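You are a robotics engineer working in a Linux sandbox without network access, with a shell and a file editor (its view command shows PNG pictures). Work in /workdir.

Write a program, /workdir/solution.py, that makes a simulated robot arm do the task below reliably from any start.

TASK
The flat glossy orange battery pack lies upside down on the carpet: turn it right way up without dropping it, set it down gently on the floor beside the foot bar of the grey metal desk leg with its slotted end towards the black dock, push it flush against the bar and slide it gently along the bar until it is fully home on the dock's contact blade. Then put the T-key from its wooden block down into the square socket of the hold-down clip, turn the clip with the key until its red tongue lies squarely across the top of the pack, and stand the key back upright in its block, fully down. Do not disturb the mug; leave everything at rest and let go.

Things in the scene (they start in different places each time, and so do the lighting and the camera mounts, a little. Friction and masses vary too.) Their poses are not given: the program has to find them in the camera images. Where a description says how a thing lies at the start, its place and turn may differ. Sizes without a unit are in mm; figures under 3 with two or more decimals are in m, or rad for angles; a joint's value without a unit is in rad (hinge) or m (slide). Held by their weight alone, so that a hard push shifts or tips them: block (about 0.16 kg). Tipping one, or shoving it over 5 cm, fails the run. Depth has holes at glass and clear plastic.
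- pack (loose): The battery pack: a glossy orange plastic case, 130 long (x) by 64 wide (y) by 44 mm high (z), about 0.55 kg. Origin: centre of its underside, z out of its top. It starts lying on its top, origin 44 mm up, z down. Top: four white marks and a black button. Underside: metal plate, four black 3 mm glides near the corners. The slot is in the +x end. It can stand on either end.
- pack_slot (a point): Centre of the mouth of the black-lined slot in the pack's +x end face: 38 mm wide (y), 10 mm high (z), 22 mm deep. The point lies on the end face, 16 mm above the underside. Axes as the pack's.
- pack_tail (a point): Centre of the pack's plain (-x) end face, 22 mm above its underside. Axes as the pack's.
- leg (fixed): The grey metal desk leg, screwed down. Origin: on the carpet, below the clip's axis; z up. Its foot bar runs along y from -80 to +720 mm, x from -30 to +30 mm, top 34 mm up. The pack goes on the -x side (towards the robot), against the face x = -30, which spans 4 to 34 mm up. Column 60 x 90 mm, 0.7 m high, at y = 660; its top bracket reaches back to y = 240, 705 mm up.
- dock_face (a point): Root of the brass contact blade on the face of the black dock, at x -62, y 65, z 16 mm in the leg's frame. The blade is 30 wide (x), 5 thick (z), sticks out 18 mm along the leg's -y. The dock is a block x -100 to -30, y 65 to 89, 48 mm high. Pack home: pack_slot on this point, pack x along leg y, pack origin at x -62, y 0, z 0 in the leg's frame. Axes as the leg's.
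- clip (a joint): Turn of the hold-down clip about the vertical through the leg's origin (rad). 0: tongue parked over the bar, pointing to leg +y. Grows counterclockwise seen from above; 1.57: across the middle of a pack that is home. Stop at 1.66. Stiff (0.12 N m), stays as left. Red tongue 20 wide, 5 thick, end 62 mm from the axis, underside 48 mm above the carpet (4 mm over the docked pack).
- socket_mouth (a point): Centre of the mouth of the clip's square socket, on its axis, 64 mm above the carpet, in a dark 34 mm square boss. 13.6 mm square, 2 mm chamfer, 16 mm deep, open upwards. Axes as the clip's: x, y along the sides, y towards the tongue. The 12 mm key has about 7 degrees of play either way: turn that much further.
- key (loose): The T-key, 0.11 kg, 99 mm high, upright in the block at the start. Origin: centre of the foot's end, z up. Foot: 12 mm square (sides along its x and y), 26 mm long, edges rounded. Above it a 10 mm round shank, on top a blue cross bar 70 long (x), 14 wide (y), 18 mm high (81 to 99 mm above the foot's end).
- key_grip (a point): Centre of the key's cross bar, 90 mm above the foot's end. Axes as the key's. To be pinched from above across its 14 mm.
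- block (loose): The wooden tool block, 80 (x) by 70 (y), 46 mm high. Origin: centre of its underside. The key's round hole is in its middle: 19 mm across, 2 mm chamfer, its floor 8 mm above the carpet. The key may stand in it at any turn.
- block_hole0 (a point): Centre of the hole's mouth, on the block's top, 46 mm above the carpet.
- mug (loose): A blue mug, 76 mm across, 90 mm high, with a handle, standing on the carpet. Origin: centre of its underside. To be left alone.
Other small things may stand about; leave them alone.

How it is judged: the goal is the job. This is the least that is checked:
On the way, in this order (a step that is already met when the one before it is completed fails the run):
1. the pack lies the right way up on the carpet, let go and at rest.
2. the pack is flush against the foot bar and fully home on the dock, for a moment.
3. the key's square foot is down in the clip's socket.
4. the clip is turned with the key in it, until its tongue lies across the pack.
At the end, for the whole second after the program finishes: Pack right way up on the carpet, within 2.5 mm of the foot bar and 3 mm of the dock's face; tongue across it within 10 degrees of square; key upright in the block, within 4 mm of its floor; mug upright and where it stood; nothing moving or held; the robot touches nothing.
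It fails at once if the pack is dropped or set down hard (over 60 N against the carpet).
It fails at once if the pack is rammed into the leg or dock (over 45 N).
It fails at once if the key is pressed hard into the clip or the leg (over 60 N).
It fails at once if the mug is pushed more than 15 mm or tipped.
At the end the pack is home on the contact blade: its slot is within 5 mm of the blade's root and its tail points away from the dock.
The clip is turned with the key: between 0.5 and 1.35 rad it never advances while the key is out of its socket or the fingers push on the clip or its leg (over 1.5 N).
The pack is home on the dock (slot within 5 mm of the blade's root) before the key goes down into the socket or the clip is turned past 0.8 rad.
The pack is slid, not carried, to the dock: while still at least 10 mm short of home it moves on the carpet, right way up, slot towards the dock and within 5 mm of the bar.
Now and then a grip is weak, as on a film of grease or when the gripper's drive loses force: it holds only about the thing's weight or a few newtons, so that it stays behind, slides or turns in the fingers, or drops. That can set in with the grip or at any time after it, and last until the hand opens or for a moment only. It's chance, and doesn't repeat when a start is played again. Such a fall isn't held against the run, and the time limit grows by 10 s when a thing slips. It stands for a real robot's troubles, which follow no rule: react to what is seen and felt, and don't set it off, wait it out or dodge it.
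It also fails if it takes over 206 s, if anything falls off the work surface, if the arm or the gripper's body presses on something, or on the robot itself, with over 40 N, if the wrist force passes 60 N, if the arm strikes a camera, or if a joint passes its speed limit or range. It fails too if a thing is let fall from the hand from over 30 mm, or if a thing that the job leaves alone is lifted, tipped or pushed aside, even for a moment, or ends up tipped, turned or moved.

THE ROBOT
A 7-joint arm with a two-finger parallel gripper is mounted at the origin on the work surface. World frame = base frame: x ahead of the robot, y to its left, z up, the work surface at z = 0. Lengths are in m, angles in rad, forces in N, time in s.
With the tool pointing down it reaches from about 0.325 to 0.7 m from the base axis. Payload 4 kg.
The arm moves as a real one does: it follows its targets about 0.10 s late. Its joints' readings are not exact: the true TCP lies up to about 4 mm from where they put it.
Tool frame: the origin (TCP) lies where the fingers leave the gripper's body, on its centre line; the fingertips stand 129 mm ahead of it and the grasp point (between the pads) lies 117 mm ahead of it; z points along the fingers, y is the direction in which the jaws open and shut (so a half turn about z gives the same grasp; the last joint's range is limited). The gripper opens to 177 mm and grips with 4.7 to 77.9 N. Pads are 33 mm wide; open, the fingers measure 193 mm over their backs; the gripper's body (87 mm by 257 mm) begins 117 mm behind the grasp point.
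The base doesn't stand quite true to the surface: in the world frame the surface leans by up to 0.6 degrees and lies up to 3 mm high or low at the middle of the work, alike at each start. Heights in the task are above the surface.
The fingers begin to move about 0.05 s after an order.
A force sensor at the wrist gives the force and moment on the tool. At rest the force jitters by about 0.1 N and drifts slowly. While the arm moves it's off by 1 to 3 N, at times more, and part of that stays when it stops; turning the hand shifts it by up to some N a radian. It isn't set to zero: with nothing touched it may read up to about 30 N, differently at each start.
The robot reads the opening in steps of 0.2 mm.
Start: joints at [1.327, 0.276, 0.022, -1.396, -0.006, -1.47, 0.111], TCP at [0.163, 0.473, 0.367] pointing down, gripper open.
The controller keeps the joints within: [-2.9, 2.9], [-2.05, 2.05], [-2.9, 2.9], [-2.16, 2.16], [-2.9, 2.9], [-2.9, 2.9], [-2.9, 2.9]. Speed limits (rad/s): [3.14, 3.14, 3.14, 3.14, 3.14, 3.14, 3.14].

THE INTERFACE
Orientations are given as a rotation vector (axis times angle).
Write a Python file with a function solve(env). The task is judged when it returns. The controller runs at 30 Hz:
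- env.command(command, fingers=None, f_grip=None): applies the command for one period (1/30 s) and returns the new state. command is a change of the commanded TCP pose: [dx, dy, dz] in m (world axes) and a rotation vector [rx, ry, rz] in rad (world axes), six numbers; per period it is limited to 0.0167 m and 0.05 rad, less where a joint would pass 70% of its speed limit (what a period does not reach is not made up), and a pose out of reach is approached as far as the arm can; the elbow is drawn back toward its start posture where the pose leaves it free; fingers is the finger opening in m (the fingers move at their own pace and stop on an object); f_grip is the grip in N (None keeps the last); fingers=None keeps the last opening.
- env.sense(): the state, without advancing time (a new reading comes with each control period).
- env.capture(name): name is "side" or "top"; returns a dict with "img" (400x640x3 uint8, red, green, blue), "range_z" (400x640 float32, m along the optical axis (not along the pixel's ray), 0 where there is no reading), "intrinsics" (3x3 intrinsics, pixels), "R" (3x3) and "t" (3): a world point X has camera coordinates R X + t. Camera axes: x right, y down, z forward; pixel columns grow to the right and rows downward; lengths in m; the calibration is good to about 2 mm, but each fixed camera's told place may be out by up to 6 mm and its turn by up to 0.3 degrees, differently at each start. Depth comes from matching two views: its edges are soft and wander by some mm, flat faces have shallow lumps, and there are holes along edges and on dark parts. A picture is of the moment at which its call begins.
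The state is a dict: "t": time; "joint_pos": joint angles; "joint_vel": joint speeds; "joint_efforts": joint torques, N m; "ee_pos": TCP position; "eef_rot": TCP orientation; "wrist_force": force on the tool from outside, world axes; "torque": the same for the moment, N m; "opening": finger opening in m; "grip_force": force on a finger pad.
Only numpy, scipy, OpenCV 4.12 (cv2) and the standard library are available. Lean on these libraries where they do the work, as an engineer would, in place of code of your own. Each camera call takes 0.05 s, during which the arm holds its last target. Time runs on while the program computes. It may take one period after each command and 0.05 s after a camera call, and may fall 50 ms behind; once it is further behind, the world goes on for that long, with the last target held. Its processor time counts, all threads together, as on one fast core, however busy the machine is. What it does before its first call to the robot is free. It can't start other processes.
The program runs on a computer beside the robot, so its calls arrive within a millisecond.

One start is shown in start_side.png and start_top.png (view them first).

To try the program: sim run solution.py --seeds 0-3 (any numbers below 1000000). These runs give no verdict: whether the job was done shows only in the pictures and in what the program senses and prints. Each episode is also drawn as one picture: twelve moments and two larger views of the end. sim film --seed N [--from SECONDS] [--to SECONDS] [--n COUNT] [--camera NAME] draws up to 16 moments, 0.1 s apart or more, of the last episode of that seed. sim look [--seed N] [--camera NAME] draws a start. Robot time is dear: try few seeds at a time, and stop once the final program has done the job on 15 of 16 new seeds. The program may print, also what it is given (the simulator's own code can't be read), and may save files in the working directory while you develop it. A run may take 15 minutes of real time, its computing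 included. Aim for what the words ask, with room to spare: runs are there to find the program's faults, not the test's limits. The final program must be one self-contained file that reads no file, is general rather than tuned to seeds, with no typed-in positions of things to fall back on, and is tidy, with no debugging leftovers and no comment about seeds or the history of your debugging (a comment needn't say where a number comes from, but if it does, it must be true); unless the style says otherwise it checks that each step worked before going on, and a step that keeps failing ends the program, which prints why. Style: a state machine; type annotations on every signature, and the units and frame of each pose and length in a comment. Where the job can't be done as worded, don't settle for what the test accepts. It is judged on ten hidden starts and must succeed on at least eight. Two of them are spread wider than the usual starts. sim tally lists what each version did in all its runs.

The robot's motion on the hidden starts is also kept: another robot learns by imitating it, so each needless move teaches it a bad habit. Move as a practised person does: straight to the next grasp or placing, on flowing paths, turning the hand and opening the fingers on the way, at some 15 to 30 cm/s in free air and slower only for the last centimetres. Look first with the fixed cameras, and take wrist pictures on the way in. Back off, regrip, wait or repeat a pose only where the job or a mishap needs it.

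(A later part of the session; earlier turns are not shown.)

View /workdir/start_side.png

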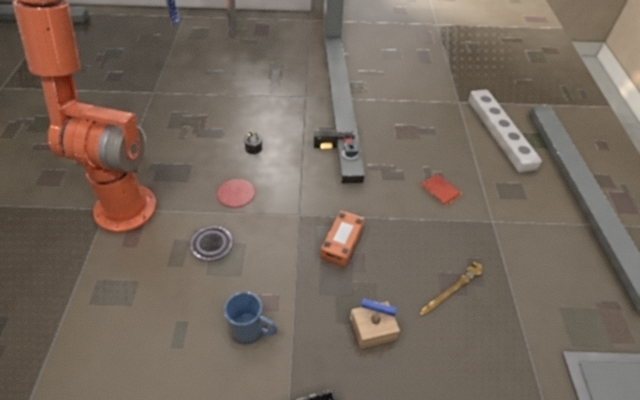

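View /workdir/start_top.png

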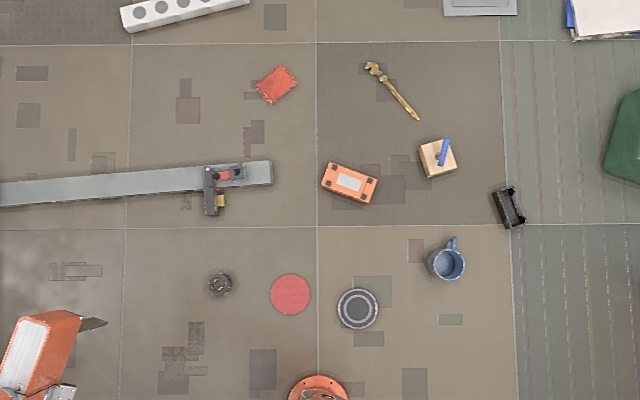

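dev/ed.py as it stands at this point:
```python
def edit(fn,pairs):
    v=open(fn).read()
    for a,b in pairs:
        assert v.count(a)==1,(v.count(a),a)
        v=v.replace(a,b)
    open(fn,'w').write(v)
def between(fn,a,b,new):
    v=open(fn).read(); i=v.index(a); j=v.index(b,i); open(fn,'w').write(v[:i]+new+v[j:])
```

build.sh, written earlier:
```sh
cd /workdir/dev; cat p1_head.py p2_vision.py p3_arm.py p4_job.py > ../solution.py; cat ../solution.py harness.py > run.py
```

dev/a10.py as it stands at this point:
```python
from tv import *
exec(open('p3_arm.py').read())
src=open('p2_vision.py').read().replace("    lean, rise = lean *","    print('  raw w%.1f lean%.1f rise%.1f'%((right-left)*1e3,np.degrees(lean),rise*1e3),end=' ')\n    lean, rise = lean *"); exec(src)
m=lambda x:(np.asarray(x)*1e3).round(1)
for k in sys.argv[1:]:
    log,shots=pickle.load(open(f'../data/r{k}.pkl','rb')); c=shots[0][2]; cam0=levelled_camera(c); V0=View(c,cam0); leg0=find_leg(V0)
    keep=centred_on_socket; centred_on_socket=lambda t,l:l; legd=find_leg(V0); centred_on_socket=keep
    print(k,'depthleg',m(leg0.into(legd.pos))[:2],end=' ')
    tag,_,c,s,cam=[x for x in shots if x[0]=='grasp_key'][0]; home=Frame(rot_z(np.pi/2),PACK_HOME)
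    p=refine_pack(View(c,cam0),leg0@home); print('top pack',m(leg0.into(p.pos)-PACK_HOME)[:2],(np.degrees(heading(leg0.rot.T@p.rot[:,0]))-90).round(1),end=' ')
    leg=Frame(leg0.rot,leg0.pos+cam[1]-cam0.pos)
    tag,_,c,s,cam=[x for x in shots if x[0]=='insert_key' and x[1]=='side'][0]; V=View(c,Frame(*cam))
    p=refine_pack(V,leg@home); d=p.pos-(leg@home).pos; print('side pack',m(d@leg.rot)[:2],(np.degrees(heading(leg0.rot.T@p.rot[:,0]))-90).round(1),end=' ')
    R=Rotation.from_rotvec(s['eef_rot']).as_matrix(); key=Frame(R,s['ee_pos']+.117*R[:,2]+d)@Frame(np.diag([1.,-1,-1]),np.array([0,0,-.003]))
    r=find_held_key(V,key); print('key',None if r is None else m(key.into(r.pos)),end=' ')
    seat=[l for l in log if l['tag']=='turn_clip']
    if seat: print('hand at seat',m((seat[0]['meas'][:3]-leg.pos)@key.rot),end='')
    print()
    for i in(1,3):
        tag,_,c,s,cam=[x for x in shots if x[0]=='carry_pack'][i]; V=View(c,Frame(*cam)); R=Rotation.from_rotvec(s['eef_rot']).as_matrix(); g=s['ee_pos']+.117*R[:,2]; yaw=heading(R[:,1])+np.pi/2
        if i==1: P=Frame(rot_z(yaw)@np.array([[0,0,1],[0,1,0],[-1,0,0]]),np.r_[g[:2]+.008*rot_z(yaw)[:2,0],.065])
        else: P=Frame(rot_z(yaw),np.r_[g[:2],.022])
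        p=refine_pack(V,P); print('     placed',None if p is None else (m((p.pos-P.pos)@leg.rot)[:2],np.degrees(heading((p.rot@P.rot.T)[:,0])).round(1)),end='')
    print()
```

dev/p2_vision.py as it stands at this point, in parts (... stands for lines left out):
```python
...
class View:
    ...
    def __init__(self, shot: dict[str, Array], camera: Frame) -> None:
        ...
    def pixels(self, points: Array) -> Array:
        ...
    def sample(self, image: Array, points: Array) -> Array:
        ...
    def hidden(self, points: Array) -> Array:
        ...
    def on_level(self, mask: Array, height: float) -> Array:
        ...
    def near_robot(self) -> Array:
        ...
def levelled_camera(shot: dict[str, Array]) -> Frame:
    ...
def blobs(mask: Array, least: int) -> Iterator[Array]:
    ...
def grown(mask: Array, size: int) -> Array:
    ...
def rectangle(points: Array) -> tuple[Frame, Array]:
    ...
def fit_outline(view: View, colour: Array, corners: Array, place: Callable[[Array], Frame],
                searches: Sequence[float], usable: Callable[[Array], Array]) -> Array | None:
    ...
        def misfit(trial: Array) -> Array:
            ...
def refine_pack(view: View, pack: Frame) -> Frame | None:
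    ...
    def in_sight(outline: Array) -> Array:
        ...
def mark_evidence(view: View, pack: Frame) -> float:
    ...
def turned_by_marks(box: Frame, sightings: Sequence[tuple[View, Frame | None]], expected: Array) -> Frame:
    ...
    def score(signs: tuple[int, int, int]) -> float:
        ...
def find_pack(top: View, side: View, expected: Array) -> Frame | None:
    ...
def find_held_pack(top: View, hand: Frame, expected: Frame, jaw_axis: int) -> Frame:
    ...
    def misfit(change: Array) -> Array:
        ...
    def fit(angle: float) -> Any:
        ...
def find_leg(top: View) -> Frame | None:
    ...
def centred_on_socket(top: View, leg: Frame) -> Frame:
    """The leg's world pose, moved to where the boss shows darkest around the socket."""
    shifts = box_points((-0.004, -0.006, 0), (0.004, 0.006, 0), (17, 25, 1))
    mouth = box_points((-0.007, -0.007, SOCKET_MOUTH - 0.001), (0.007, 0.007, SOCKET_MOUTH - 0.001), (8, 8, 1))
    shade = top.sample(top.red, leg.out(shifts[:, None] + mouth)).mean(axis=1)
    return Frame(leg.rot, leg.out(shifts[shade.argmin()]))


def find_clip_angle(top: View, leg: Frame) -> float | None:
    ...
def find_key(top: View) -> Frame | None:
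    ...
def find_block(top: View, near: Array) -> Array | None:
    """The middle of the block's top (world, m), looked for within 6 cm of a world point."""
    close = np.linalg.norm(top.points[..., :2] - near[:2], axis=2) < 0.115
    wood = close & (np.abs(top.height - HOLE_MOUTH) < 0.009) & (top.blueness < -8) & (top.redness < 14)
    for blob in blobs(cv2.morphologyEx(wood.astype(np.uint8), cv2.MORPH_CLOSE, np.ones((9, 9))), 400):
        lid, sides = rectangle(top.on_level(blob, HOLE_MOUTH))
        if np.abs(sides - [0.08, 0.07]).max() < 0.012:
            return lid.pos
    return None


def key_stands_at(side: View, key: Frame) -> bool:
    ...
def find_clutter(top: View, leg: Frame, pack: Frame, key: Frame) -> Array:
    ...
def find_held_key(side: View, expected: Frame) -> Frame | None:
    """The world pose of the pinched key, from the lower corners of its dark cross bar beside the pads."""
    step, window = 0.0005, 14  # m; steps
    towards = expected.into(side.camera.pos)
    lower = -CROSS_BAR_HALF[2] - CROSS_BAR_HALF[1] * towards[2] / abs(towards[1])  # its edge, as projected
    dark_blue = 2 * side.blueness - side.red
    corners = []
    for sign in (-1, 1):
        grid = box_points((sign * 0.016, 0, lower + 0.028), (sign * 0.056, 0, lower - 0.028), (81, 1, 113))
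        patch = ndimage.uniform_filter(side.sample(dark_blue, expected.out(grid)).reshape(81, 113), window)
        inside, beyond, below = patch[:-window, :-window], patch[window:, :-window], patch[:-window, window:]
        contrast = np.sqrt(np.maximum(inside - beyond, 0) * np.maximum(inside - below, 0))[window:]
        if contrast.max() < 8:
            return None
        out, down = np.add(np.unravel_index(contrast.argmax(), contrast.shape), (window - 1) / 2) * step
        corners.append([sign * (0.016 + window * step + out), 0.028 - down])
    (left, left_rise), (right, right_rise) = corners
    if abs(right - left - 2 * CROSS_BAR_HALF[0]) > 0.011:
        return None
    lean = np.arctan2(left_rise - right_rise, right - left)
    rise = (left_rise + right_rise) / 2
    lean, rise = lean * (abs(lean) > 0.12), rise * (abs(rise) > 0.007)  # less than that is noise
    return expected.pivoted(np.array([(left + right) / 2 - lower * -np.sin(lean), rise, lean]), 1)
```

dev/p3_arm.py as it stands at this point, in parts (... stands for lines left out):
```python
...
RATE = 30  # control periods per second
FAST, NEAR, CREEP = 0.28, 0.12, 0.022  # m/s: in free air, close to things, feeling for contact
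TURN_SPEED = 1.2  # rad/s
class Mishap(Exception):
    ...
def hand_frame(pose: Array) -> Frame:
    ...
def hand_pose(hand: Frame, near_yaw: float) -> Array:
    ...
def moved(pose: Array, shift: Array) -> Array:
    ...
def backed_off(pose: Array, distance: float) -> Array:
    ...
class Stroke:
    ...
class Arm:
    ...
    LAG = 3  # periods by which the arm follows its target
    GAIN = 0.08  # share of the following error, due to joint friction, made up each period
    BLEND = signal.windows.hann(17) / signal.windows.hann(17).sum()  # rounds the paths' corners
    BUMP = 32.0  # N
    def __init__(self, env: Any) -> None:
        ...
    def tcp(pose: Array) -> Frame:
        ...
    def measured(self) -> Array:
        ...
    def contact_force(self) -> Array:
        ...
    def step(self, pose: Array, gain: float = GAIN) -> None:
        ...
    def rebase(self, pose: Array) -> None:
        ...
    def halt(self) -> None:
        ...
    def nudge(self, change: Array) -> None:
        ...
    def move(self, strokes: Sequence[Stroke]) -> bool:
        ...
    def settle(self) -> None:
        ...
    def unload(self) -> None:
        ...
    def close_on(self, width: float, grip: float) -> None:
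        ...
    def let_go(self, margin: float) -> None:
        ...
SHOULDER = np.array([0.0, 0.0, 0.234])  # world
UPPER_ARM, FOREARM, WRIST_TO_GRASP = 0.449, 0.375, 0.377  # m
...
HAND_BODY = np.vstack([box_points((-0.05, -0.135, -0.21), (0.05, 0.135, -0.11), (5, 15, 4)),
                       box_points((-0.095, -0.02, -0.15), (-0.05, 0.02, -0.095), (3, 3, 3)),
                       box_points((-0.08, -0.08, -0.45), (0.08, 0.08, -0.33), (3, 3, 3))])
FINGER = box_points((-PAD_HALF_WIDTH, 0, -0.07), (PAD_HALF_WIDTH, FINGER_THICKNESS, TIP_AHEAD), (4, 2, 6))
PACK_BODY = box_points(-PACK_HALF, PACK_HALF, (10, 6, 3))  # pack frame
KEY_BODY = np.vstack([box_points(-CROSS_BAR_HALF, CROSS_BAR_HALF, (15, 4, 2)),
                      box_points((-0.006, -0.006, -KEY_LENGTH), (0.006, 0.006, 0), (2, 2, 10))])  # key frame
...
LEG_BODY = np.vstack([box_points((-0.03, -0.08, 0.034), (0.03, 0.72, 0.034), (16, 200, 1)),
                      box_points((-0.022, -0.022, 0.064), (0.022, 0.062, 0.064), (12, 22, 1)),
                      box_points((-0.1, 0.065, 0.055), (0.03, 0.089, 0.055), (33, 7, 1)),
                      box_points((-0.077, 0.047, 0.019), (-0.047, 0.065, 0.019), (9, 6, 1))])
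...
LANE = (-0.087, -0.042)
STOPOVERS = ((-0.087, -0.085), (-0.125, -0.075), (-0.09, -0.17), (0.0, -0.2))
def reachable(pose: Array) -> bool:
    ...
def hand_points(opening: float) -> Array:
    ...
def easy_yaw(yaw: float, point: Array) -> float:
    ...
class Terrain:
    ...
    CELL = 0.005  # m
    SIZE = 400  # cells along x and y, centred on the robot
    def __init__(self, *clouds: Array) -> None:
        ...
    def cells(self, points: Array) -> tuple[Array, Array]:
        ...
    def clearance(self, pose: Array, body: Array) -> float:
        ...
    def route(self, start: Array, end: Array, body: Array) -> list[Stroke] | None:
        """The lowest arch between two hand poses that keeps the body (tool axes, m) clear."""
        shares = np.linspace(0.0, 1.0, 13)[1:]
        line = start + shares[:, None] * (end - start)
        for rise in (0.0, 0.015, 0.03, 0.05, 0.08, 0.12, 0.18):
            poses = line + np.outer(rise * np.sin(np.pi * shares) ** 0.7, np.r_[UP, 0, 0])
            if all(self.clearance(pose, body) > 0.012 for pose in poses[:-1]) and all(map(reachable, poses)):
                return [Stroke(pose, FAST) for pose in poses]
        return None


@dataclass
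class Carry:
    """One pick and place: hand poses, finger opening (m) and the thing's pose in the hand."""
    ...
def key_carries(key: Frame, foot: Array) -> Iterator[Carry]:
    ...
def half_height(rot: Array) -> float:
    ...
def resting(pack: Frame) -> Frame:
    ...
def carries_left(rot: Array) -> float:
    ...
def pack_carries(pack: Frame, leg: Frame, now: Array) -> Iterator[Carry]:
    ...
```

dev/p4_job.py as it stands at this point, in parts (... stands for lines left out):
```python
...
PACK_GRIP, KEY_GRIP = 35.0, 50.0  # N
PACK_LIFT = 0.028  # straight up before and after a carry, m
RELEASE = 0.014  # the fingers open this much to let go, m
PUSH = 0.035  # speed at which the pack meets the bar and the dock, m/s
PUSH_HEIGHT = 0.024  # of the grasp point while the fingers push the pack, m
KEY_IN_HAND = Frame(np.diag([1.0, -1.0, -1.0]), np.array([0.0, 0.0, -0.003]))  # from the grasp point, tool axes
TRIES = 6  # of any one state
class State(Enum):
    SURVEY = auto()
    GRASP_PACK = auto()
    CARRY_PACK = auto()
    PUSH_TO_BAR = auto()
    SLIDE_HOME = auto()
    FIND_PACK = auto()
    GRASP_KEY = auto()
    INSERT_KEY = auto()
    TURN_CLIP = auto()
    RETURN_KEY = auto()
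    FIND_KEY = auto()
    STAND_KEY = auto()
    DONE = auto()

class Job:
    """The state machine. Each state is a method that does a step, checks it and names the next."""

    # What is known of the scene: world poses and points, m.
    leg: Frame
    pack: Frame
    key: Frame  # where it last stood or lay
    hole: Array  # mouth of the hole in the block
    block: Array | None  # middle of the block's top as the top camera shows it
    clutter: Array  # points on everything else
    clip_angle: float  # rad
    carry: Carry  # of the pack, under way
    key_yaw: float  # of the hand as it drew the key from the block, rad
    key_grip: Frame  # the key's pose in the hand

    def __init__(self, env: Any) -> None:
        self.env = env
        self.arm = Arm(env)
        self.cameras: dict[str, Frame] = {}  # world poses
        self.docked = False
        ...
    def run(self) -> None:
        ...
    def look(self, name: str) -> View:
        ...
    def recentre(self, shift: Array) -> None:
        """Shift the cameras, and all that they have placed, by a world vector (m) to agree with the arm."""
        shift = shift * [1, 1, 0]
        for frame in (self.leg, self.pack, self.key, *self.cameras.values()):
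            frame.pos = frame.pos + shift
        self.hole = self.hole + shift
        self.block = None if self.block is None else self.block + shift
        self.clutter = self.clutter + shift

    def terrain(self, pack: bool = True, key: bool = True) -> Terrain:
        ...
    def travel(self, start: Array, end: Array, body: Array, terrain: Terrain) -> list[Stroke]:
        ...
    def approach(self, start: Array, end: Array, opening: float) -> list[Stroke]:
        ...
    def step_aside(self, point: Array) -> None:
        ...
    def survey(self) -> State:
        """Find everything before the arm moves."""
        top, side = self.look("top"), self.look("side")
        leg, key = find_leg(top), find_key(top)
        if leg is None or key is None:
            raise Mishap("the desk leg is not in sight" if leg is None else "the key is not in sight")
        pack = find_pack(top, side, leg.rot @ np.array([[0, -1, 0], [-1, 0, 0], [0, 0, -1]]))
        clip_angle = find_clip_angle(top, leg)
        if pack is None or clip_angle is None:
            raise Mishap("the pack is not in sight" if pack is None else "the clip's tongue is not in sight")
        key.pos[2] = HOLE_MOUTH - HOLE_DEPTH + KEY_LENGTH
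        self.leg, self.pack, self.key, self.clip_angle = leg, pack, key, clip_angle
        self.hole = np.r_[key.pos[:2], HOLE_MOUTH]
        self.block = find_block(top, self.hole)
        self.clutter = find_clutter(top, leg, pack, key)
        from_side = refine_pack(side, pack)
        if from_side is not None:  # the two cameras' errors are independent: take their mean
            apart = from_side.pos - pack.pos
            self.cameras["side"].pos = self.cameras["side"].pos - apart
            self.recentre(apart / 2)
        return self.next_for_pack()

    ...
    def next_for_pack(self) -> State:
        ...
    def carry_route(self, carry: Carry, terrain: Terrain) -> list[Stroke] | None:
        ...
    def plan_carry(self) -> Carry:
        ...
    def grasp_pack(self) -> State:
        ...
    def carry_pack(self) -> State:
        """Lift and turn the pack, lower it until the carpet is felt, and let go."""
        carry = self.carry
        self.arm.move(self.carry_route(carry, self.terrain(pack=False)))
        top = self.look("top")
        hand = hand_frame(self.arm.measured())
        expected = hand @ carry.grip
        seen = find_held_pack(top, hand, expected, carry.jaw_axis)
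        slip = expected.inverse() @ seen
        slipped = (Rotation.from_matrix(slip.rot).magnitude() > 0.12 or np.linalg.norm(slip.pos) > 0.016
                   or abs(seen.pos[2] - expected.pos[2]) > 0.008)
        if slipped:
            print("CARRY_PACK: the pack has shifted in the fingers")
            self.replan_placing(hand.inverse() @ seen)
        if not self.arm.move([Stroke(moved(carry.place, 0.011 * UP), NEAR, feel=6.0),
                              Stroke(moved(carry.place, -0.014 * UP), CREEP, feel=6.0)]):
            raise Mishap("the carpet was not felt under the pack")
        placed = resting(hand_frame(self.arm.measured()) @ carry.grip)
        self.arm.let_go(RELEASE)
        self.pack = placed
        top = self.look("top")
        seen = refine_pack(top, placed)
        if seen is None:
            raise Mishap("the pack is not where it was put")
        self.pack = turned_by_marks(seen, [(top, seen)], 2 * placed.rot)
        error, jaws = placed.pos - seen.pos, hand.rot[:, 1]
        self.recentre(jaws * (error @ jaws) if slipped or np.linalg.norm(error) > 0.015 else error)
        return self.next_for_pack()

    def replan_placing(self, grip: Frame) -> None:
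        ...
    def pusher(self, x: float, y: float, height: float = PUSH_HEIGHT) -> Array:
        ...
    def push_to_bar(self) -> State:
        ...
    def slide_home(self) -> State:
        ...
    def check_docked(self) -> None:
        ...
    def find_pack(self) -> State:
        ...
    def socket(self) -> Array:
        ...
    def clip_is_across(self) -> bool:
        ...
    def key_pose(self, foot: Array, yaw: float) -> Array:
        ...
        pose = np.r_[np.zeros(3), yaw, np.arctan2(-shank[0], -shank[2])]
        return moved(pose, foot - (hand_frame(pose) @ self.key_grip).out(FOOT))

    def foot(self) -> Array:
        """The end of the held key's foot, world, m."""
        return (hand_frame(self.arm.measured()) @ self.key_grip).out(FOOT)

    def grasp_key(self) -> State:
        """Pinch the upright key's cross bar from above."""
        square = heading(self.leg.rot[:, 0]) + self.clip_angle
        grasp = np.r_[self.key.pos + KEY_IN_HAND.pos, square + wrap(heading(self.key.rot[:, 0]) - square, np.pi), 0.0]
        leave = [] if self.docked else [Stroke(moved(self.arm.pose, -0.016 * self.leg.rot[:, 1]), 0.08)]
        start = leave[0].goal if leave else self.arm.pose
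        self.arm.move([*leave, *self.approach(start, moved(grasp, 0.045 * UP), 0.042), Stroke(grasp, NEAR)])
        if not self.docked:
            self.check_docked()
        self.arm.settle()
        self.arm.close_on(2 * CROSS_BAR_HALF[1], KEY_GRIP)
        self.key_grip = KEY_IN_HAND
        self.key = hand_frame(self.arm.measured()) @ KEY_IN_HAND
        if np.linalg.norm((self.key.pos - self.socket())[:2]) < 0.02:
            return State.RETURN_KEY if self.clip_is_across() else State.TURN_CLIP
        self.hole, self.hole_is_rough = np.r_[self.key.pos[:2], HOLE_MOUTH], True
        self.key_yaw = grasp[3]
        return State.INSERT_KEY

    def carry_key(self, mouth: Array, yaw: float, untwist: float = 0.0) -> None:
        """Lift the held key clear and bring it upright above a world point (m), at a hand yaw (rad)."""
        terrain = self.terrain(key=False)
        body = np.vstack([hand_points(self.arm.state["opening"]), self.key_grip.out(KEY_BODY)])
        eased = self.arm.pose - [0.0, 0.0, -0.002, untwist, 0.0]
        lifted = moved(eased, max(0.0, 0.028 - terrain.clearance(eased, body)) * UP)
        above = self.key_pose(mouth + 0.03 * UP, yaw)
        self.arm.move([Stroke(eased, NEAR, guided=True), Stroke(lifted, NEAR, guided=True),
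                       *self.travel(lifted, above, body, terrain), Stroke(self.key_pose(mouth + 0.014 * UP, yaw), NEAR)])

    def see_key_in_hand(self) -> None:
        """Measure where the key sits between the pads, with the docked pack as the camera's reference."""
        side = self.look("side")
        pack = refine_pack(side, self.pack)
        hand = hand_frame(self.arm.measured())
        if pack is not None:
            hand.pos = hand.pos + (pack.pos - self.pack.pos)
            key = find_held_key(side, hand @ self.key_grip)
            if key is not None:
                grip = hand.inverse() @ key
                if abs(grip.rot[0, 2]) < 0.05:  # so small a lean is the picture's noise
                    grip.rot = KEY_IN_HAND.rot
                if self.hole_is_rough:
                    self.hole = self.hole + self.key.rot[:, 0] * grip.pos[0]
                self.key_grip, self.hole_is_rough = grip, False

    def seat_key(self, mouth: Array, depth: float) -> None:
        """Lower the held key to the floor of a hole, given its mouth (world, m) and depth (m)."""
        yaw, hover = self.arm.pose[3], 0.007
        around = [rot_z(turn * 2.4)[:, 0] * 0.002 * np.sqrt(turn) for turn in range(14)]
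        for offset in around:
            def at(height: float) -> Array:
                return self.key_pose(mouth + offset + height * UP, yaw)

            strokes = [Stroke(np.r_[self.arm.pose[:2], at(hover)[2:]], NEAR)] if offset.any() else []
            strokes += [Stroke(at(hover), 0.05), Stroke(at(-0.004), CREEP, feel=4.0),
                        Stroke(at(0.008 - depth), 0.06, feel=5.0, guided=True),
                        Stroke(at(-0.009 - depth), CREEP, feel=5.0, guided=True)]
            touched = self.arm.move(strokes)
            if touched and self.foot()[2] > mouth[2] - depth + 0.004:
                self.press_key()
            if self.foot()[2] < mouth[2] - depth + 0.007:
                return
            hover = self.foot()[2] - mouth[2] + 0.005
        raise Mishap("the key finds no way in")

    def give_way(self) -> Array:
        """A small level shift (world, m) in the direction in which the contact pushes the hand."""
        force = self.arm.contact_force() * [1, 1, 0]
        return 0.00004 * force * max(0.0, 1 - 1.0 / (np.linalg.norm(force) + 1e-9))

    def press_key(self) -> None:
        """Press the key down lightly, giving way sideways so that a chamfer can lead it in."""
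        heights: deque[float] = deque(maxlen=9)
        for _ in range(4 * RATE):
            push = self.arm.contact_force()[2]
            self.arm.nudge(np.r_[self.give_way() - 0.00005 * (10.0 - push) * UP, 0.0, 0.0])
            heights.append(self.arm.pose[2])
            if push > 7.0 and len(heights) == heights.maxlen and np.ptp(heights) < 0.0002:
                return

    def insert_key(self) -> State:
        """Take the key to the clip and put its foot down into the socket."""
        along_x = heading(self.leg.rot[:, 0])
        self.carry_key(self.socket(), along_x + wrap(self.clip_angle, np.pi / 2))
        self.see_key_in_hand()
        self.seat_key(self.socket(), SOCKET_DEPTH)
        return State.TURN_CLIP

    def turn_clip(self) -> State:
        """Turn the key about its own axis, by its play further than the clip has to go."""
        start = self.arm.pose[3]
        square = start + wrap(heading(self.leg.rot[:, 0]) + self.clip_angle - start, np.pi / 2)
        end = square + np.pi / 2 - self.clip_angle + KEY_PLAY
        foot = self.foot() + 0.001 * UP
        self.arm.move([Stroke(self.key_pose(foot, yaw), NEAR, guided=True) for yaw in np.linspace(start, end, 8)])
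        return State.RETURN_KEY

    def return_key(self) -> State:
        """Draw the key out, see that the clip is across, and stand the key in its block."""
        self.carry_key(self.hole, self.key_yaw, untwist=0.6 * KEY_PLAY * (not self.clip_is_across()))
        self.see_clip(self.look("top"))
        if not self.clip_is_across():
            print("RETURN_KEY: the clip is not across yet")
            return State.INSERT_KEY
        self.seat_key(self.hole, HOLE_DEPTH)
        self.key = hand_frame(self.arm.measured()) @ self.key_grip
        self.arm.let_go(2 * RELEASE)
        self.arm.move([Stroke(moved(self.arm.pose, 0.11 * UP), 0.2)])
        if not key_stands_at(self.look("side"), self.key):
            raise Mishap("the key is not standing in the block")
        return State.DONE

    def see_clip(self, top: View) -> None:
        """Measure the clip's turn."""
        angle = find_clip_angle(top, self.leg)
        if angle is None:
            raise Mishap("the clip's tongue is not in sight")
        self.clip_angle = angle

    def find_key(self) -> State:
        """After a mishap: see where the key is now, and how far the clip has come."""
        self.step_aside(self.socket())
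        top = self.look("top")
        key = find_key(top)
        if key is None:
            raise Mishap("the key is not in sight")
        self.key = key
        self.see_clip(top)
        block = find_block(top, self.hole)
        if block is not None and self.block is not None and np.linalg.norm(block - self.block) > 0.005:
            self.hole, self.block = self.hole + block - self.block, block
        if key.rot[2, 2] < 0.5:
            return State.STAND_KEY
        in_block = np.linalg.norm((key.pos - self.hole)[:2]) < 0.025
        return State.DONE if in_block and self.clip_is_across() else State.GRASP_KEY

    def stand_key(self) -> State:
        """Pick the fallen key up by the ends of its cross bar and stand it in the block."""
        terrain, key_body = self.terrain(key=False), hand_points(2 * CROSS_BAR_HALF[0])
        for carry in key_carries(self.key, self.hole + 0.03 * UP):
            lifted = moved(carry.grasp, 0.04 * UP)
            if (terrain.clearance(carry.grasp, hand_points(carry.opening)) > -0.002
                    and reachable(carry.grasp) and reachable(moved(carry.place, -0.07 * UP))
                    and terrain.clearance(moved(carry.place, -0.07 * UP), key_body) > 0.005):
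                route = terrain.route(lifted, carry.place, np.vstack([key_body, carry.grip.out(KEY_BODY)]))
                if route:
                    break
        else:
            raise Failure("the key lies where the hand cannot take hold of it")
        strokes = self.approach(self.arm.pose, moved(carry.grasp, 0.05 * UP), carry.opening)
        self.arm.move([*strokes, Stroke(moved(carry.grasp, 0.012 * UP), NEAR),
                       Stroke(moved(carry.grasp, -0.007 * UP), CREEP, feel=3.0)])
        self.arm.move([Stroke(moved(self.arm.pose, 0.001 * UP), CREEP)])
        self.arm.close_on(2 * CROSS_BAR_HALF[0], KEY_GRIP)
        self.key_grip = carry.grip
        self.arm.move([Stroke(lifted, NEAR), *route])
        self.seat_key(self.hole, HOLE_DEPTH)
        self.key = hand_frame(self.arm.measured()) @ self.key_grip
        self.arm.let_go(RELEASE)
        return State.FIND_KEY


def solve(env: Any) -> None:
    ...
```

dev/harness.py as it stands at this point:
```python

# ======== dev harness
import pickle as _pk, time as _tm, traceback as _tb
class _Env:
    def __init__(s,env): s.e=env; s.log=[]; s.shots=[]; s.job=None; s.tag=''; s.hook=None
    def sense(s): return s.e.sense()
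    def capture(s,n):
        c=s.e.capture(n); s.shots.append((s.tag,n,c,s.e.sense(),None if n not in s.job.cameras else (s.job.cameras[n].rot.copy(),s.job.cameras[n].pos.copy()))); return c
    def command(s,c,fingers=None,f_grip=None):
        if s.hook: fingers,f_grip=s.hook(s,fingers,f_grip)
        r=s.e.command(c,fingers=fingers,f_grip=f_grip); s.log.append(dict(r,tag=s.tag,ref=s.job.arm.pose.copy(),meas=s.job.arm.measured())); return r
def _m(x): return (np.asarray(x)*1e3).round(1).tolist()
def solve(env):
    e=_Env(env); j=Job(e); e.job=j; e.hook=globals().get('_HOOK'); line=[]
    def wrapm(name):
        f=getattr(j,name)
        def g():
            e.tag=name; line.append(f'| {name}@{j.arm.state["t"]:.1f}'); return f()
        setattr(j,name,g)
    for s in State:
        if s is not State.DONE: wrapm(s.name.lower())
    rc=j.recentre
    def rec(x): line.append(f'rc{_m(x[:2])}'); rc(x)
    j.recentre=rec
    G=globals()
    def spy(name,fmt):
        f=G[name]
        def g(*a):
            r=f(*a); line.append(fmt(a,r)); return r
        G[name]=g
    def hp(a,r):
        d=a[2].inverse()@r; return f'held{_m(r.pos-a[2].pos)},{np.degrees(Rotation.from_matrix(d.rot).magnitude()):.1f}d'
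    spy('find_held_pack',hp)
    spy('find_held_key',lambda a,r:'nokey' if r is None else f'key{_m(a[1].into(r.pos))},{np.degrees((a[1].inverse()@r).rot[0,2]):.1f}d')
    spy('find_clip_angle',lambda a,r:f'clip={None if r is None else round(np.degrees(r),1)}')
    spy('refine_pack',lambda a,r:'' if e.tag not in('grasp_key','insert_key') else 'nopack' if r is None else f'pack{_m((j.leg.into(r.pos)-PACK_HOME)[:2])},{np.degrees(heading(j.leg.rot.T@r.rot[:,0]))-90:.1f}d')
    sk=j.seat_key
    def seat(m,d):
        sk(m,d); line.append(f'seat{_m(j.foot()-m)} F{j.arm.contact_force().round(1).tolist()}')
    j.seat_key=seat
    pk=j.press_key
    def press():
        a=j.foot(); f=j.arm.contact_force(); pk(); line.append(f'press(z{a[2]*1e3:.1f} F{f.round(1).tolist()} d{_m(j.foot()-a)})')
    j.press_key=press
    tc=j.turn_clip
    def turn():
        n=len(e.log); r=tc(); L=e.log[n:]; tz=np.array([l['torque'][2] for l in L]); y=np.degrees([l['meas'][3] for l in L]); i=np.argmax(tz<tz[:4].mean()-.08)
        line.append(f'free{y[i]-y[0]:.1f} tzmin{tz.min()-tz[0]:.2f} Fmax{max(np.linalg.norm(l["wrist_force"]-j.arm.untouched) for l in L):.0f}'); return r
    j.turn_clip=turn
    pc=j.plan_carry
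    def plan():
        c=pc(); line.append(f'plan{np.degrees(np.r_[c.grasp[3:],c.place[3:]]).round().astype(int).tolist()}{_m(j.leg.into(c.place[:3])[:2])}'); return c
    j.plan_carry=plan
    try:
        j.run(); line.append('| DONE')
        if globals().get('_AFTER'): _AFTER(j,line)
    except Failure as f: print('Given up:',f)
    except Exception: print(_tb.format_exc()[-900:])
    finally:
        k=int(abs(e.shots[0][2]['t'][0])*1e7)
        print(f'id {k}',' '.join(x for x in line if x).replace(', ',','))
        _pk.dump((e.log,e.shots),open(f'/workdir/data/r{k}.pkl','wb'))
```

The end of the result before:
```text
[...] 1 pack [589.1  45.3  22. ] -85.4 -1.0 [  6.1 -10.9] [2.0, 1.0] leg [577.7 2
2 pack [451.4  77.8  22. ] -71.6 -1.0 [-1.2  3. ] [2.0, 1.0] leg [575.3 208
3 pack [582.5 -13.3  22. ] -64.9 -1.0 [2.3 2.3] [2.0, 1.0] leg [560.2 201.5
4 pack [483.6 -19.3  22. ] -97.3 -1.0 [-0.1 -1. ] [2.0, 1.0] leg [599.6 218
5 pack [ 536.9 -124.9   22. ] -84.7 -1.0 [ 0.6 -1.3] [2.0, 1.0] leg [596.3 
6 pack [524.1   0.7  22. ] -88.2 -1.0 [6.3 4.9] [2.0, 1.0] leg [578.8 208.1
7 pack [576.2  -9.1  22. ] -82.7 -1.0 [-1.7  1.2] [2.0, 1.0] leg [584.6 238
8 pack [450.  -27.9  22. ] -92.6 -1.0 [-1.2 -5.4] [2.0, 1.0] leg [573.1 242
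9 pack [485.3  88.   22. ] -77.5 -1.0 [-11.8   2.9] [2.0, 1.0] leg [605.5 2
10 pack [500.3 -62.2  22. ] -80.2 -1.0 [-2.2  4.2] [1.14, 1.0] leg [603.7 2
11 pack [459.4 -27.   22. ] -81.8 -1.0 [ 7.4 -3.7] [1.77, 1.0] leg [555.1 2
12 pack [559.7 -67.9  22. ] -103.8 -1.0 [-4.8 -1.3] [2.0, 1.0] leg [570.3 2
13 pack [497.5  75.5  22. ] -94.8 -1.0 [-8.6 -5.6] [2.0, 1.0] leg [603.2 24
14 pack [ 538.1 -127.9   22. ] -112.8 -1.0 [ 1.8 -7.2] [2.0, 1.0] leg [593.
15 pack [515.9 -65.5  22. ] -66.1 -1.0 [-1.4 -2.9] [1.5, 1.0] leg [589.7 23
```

```bash
cd /workdir/dev; python3 - <<'E'
from ed import *
edit('p2_vision.py',[("""    rise = (left_rise + right_rise) / 2
    lean, rise = lean * (abs(lean) > 0.12), rise * (abs(rise) > 0.007)  # less than that is noise
    return expected.pivoted(np.array([(left + right) / 2 - lower * -np.sin(lean), rise, lean]), 1)
""","""    rise = (left_rise + right_rise) / 2 - 0.004  # blur eats into the dark bar's edge
    lean, rise = lean * (abs(lean) > 0.07), rise * (abs(rise) > 0.006)  # less than that is noise
    return expected.pivoted(np.array([(left + right) / 2 + CROSS_BAR_HALF[2] * np.sin(lean), rise, lean]), 1)
"""),
("abs(right - left - 2 * CROSS_BAR_HALF[0]) > 0.011","not 0.055 < right - left < 0.078"),
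("moved to where the boss shows darkest around the socket.","moved towards where the boss shows darkest, at the socket."),
("leg.out(shifts[shade.argmin()]))","leg.out(shifts[shade.argmin()] * [0.5, 1, 0]))"),
("""    close = np.linalg.norm(top.points[..., :2] - near[:2], axis=2) < 0.115
""","""    close = np.hypot(top.points[..., 0] - near[0], top.points[..., 1] - near[1]) < 0.115
""")])
edit('p3_arm.py',[("""                return [Stroke(pose, FAST) for pose in poses]
        return None
""","""                return [Stroke(pose, FAST) for pose in poses]
        for rise in (0.05, 0.1):  # hemmed in at an end: straight up, across and down
            poses = [moved(pose, rise * UP) for pose in (start, *line)]
            if all(self.clearance(pose, body) > 0.012 and reachable(pose) for pose in poses):
                return [Stroke(pose, 0.2) for pose in (poses[0], poses[-1], end)]
        return None
""")])
between('p4_job.py','        slip = expected.inverse()','        if not self.arm.move([Stroke(moved(carry.place, 0.011','''        slip = expected.inverse() @ seen
        slipped = Rotation.from_matrix(slip.rot).magnitude() > 0.12 or np.linalg.norm(slip.pos) > 0.022
        if slipped:
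            print("CARRY_PACK: the pack has shifted in the fingers")
            self.replan_placing(hand.inverse() @ seen)
        else:
            sag = (expected.pos[2] - seen.pos[2]) * UP
            carry.place, carry.grip.pos = moved(carry.place, sag), hand.into(expected.pos - sag)
''')
between('p4_job.py','    def grasp_key','    def turn_clip','''    def grasp_key(self) -> State:
        """Pinch the upright key's cross bar from above."""
        square = heading(self.leg.rot[:, 0]) + self.clip_angle
        yaw = square + wrap(heading(self.key.rot[:, 0]) - square, np.pi)
        grasp = np.r_[self.key.pos + KEY_IN_HAND.pos, yaw, 0.0]
        start = self.arm.pose if self.docked else moved(self.arm.pose, -0.016 * self.leg.rot[:, 1])
        self.arm.move([Stroke(start, 0.08), *self.approach(start, moved(grasp, 0.045 * UP), 0.042),
                       Stroke(moved(grasp, 0.008 * UP), NEAR), Stroke(grasp, 0.05)])
        if not self.docked:
            self.check_docked()
        self.arm.settle()
        self.arm.close_on(2 * CROSS_BAR_HALF[1], KEY_GRIP)
        hand = hand_frame(self.arm.measured())
        self.key_grip = Frame(KEY_IN_HAND.rot, hand.into(self.key.pos) * UP)
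        self.key = hand @ self.key_grip
        if np.linalg.norm((self.key.pos - self.socket())[:2]) < 0.02:
            return State.SHOW_KEY if self.clip_is_across() else State.TURN_CLIP
        self.hole, self.hole_is_rough, self.key_yaw = np.r_[self.key.pos[:2], HOLE_MOUTH], True, yaw
        return State.SHOW_KEY

    def carry_key(self, mouth: Array, yaw: float, untwist: float = 0.0) -> None:
        """Lift the held key clear and bring it upright above a world point (m), at a hand yaw (rad)."""
        terrain = self.terrain(key=False)
        body = np.vstack([hand_points(self.arm.state["opening"]), self.key_grip.out(KEY_BODY)])
        eased = self.arm.pose - [0.0, 0.0, -0.002, untwist, 0.0]
        lifted = moved(eased, max(0.0, 0.028 - terrain.clearance(eased, body)) * UP)
        above = self.key_pose(mouth + 0.03 * UP, yaw)
        self.arm.move([Stroke(eased, NEAR, guided=True), Stroke(lifted, NEAR, guided=True),
                       *self.travel(lifted, above, body, terrain), Stroke(self.key_pose(mouth + 0.016 * UP, yaw), NEAR)])

    def show_key(self) -> State:
        """Hold the key over the socket and see how it sits between the pads, beside the docked pack."""
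        self.carry_key(self.socket(), heading(self.leg.rot[:, 0]) + wrap(self.clip_angle, np.pi / 2))
        side = self.look("side")
        pack = refine_pack(side, self.pack)
        hand = hand_frame(self.arm.measured())
        hand.pos += 0.0 if pack is None else pack.pos - self.pack.pos  # as this camera would place it
        key = find_held_key(side, hand @ self.key_grip)
        if key is not None:
            self.key_grip = hand.inverse() @ key
            if self.hole_is_rough:
                self.hole, self.hole_is_rough = self.hole + self.key.rot[:, 0] * self.key_grip.pos[0], False
        if self.clip_is_across():
            self.see_block(self.look("top"))
            return State.RETURN_KEY
        return State.INSERT_KEY

    def seat_key(self, mouth: Array, depth: float) -> bool:
        """Lower the held key into a hole, given its mouth (world, m) and depth (m); True once it is down."""
        if self.lower_key(mouth, depth, 0.008):
            return True
        nudged = heading(self.arm.rim_force)
        for radius, count in ((0.0035, 6), (0.007, 10)):
            for bearing in sorted(np.linspace(-np.pi, np.pi, count, endpoint=False), key=abs):
                rim = self.foot()[2] - mouth[2]
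                self.arm.move([Stroke(moved(self.arm.pose, 0.003 * UP), NEAR)])
                if self.lower_key(mouth + radius * rot_z(nudged + bearing)[:, 0], depth, rim + 0.004):
                    return True
        return False

    def lower_key(self, mouth: Array, depth: float, hover: float) -> bool:
        """One try at a hole, from a height (m) above its mouth; True if the key reached its floor."""
        def at(height: float) -> Array:
            return self.key_pose(mouth + height * UP, self.arm.pose[3])

        touched = self.arm.move([Stroke(at(hover), 0.05), Stroke(at(-0.004), CREEP, feel=4.0),
                                 Stroke(at(0.008 - depth), 0.06, feel=5.0, guided=True),
                                 Stroke(at(-0.012 - depth), CREEP, feel=5.0, guided=True)])
        self.arm.rim_force = self.arm.contact_force()
        if touched and (self.foot()[2] > mouth[2] - depth + 0.005 or self.arm.contact_force()[2] < 4.0):
            self.press_key()
        return self.foot()[2] < mouth[2] - depth + 0.008

    def press_key(self) -> None:
        """Press the key down lightly, giving way sideways so that a chamfer can lead it in."""
        heights: deque[float] = deque(maxlen=12)
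        for _ in range(4 * RATE):
            force = self.arm.contact_force()
            sideways = force * [1, 1, 0] - capped(force * [1, 1, 0], 0.6)
            self.arm.nudge(np.r_[0.00012 * sideways - 0.00005 * (10.0 - force[2]) * UP, 0.0, 0.0])
            heights.append(self.arm.pose[2])
            if force[2] > 7.0 and len(heights) == heights.maxlen and np.ptp(heights) < 0.0003:
                return

    def insert_key(self) -> State:
        """Put the key's foot down into the socket."""
        if self.seat_key(self.socket(), SOCKET_DEPTH):
            return State.TURN_CLIP
        print("INSERT_KEY: the key finds no way into the socket")
        return State.SHOW_KEY

''')
edit('p4_job.py',[("    INSERT_KEY = auto()","    SHOW_KEY = auto()\n    INSERT_KEY = auto()"),
("""            return State.INSERT_KEY
        self.seat_key(self.hole, HOLE_DEPTH)
""","""            return State.SHOW_KEY
        if not self.seat_key(self.hole, HOLE_DEPTH):
            print("RETURN_KEY: the key finds no way into the block")
            return State.SHOW_KEY
"""),
("""        self.seat_key(self.hole, HOLE_DEPTH)
        self.key = hand_frame(self.arm.measured()) @ self.key_grip
        self.arm.let_go(RELEASE)""","""        if not self.seat_key(self.hole, HOLE_DEPTH):
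            raise Mishap("the key finds no way into the block")
        self.key = hand_frame(self.arm.measured()) @ self.key_grip
        self.arm.let_go(RELEASE)"""),
("        self.block = find_block(top, self.hole)\n",""),("    block: Array | None  # middle of the block's top as the top camera shows it\n",""),
("        self.block = None if self.block is None else self.block + shift\n",""),
("""        block = find_block(top, self.hole)
        if block is not None and self.block is not None and np.linalg.norm(block - self.block) > 0.005:
            self.hole, self.block = self.hole + block - self.block, block
""","        self.see_block(top)\n"),
("    def find_key(self)",'''    def see_block(self, top: View) -> None:
        """Follow the block if it has been knocked aside."""
        block = find_block(top, self.hole)
        if block is not None and np.linalg.norm(block - self.hole) > 0.006:
            self.hole = block

    def find_key(self)'''),
("nudged = heading(self.arm.rim_force)","nudged = heading(self.rim_force)"),("self.arm.rim_force = ","self.rim_force = "),
("    key_grip: Frame  #","    rim_force: Array  # on the key where it last met a hole's rim, N, world\n    key_grip: Frame  #"),
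])
edit('harness.py',[("sk(m,d); line.append(f'seat{_m(j.foot()-m)} F{j.arm.contact_force().round(1).tolist()}')","r=sk(m,d); line.append(f'seat{_m(j.foot()-m)} F{j.arm.contact_force().round(1).tolist()}'); return r"),("'insert_key')","'show_key')")])
E
sed -i 's/insert_key/show_key/g' a6.py a8.py a9.py a10.py; sh build.sh; cd ..; sim run dev/run.py --seeds 1-4
```

```text
seed 1: ran (56.78 s, 0.28 s of it while the program computed)
  peaks (forces smoothed over 0.04 s; joint_speed as a share of its limit): {'wrist_N': 21.88, 'joint_speed': 0.52}
  printed:
    CARRY_PACK: the pack has shifted in the fingers
    CARRY_PACK: the pack is not where it was put
    id 222525 | survey@0.0 clip=11.7 rc[3.1,-5.5] | grasp_pack@0.2 plan[95,35,97,-55][-87.0,-93.0] | carry_pack@4.3 held[4.5,-35.9,30.2],81.2d | find_pack@9.9 | grasp_pack@12.6 plan[98,35,97,-55][-87.0,-93.0] | carry_pack@15.5 held[-0.9,7.7,-4.8],1.8d rc[0.9,-6.3] | grasp_pack@18.9 plan[97,55,97,-35][-87.0,-42.0] | carry_pack@21.7 held[0.0,-0.2,2.0],1.4d rc[1.0,-0.2] | push_to_bar@25.6 rc[-0.1,-0.0] | slide_home@28.1 rc[-0.1,1.0] | grasp_key@31.3 pack[-0.9,-0.2],0.2d | show_key@34.9 pack[-1.7,0.5],0.3d key[-1.5,0.0,-0.0],0.0d | insert_key@38.0 press(z65.6 F[-0.2,0.2,5.6] d[0.0,0.0,-0.1]) press(z65.8 F[-0.5,0.2,6.0] d[0.1,0.0,-0.1]) press(z65.8 F[-0.4,0.2,5.4] d[-0.0,0.0,-0.0]) press(z65.6 F[-1.9,-0.6,9.9] d[-0.0,0.0,0.0]) press(z65.8 F[-0.5,0.4,6.5] d[-0.2,0.3,-0.1]) seat[3.4,1.2,-14.2] F[-1.8,-1.3,7.6] | turn_clip@47.3 free13.4 tzmin-0.17 Fmax19 | return_key@49.2 clip=86.0 seat[0.1,-0.1,-38.1] F[-0.2,0.7,5.8] | DONE
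seed 2: ran (28.78 s, 0.35 s of it while the program computed)
  peaks (forces smoothed over 0.04 s; joint_speed as a share of its limit): {'wrist_N': 15.23, 'joint_speed': 0.74}
  printed:
    CARRY_PACK: the grip was lost
    CARRY_PACK: the pack has shifted in the fingers
    GRASP_PACK: no clear path
    Given up: the arm cannot follow its path
    id 549008 | survey@0.0 clip=4.5 rc[-0.5,1.5] | grasp_pack@0.2 plan[108,35,83,-55][-87.0,-93.0] | carry_pack@3.9 | find_pack@4.5 | grasp_pack@7.7 plan[108,35,83,-55][-87.0,-93.0] | carry_pack@10.3 held[0.2,1.2,-3.0],7.6d rc[-3.2,0.4] | grasp_pack@15.4 plan[-5,35,-97,-55][-90.0,-162.0] | carry_pack@18.9 held[0.3,2.8,-2.1],6.7d rc[-0.8,-2.6] | grasp_pack@23.0 plan[84,-45,-7,45][-87.0,-42.0] | find_pack@23.0 | grasp_pack@25.6 plan[84,-45,-7,45][-87.0,-42.0]
seed 3: ran (48.87 s, 0.32 s of it while the program computed)
  peaks (forces smoothed over 0.04 s; joint_speed as a share of its limit): {'wrist_N': 22.24, 'joint_speed': 0.6}
  printed:
    CARRY_PACK: the pack has shifted in the fingers
    CARRY_PACK: the carpet was not felt under the pack
    id 324444 | survey@0.0 clip=-2.0 rc[1.2,1.1] | grasp_pack@0.2 plan[115,45,91,-45][-87.0,-93.0] | carry_pack@4.1 held[-0.0,0.3,1.8],2.2d rc[-1.2,0.2] | grasp_pack@7.5 plan[92,55,91,-35][-87.0,-42.0] | carry_pack@10.2 held[-0.1,20.7,46.0],0.7d | find_pack@15.8 | grasp_pack@19.1 plan[91,55,91,-35][-87.0,-42.0] | carry_pack@22.1 held[-0.0,4.4,2.6],1.5d rc[0.4,-0.5] | push_to_bar@25.7 rc[0.6,0.0] | slide_home@28.2 rc[0.0,-1.2] | grasp_key@31.4 pack[0.2,-2.6],0.5d | show_key@34.9 pack[0.0,-3.2],-0.0d key[-3.5,-0.0,-0.0],0.0d | insert_key@37.9 seat[0.5,-0.4,-14.4] F[0.3,-0.5,10.7] | turn_clip@39.4 free15.9 tzmin-0.21 Fmax12 | return_key@41.4 clip=91.0 seat[0.0,-0.2,-38.1] F[-0.3,0.8,5.9] | DONE
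seed 4: ran (37.29 s, 0.29 s of it while the program computed)
  peaks (forces smoothed over 0.04 s; joint_speed as a share of its limit): {'wrist_N': 23.12, 'joint_speed': 0.6}
  printed:
    id 331985 | survey@0.0 clip=10.2 rc[-0.1,-0.4] | grasp_pack@0.2 plan[83,35,83,-55][-87.0,-93.0] | carry_pack@4.2 held[0.6,4.3,-0.4],1.5d rc[3.6,-2.1] | grasp_pack@7.5 plan[82,55,83,-35][-87.0,-42.0] | carry_pack@10.3 held[0.3,2.2,2.3],0.6d rc[0.2,-0.2] | push_to_bar@14.1 rc[1.2,-0.1] | slide_home@16.6 rc[-0.0,-0.1] | grasp_key@19.9 pack[-0.0,-1.6],0.0d | show_key@23.4 pack[-0.7,-1.3],0.5d key[-2.0,-0.0,0.0],-0.0d | insert_key@26.5 seat[-0.2,-0.0,-14.3] F[-0.4,0.2,6.5] | turn_clip@27.9 free13.6 tzmin-0.18 Fmax11 | return_key@29.8 clip=90.2 seat[0.1,-0.1,-38.2] F[-0.2,0.5,5.0] | DONE
seed 1 drawn, picture: /workdir/pics/film_30_1.png
seed 2 drawn, picture: /workdir/pics/film_30_2.png
seed 3 drawn, picture: /workdir/pics/film_30_3.png
seed 4 drawn, picture: /workdir/pics/film_30_4.png
4 run
```

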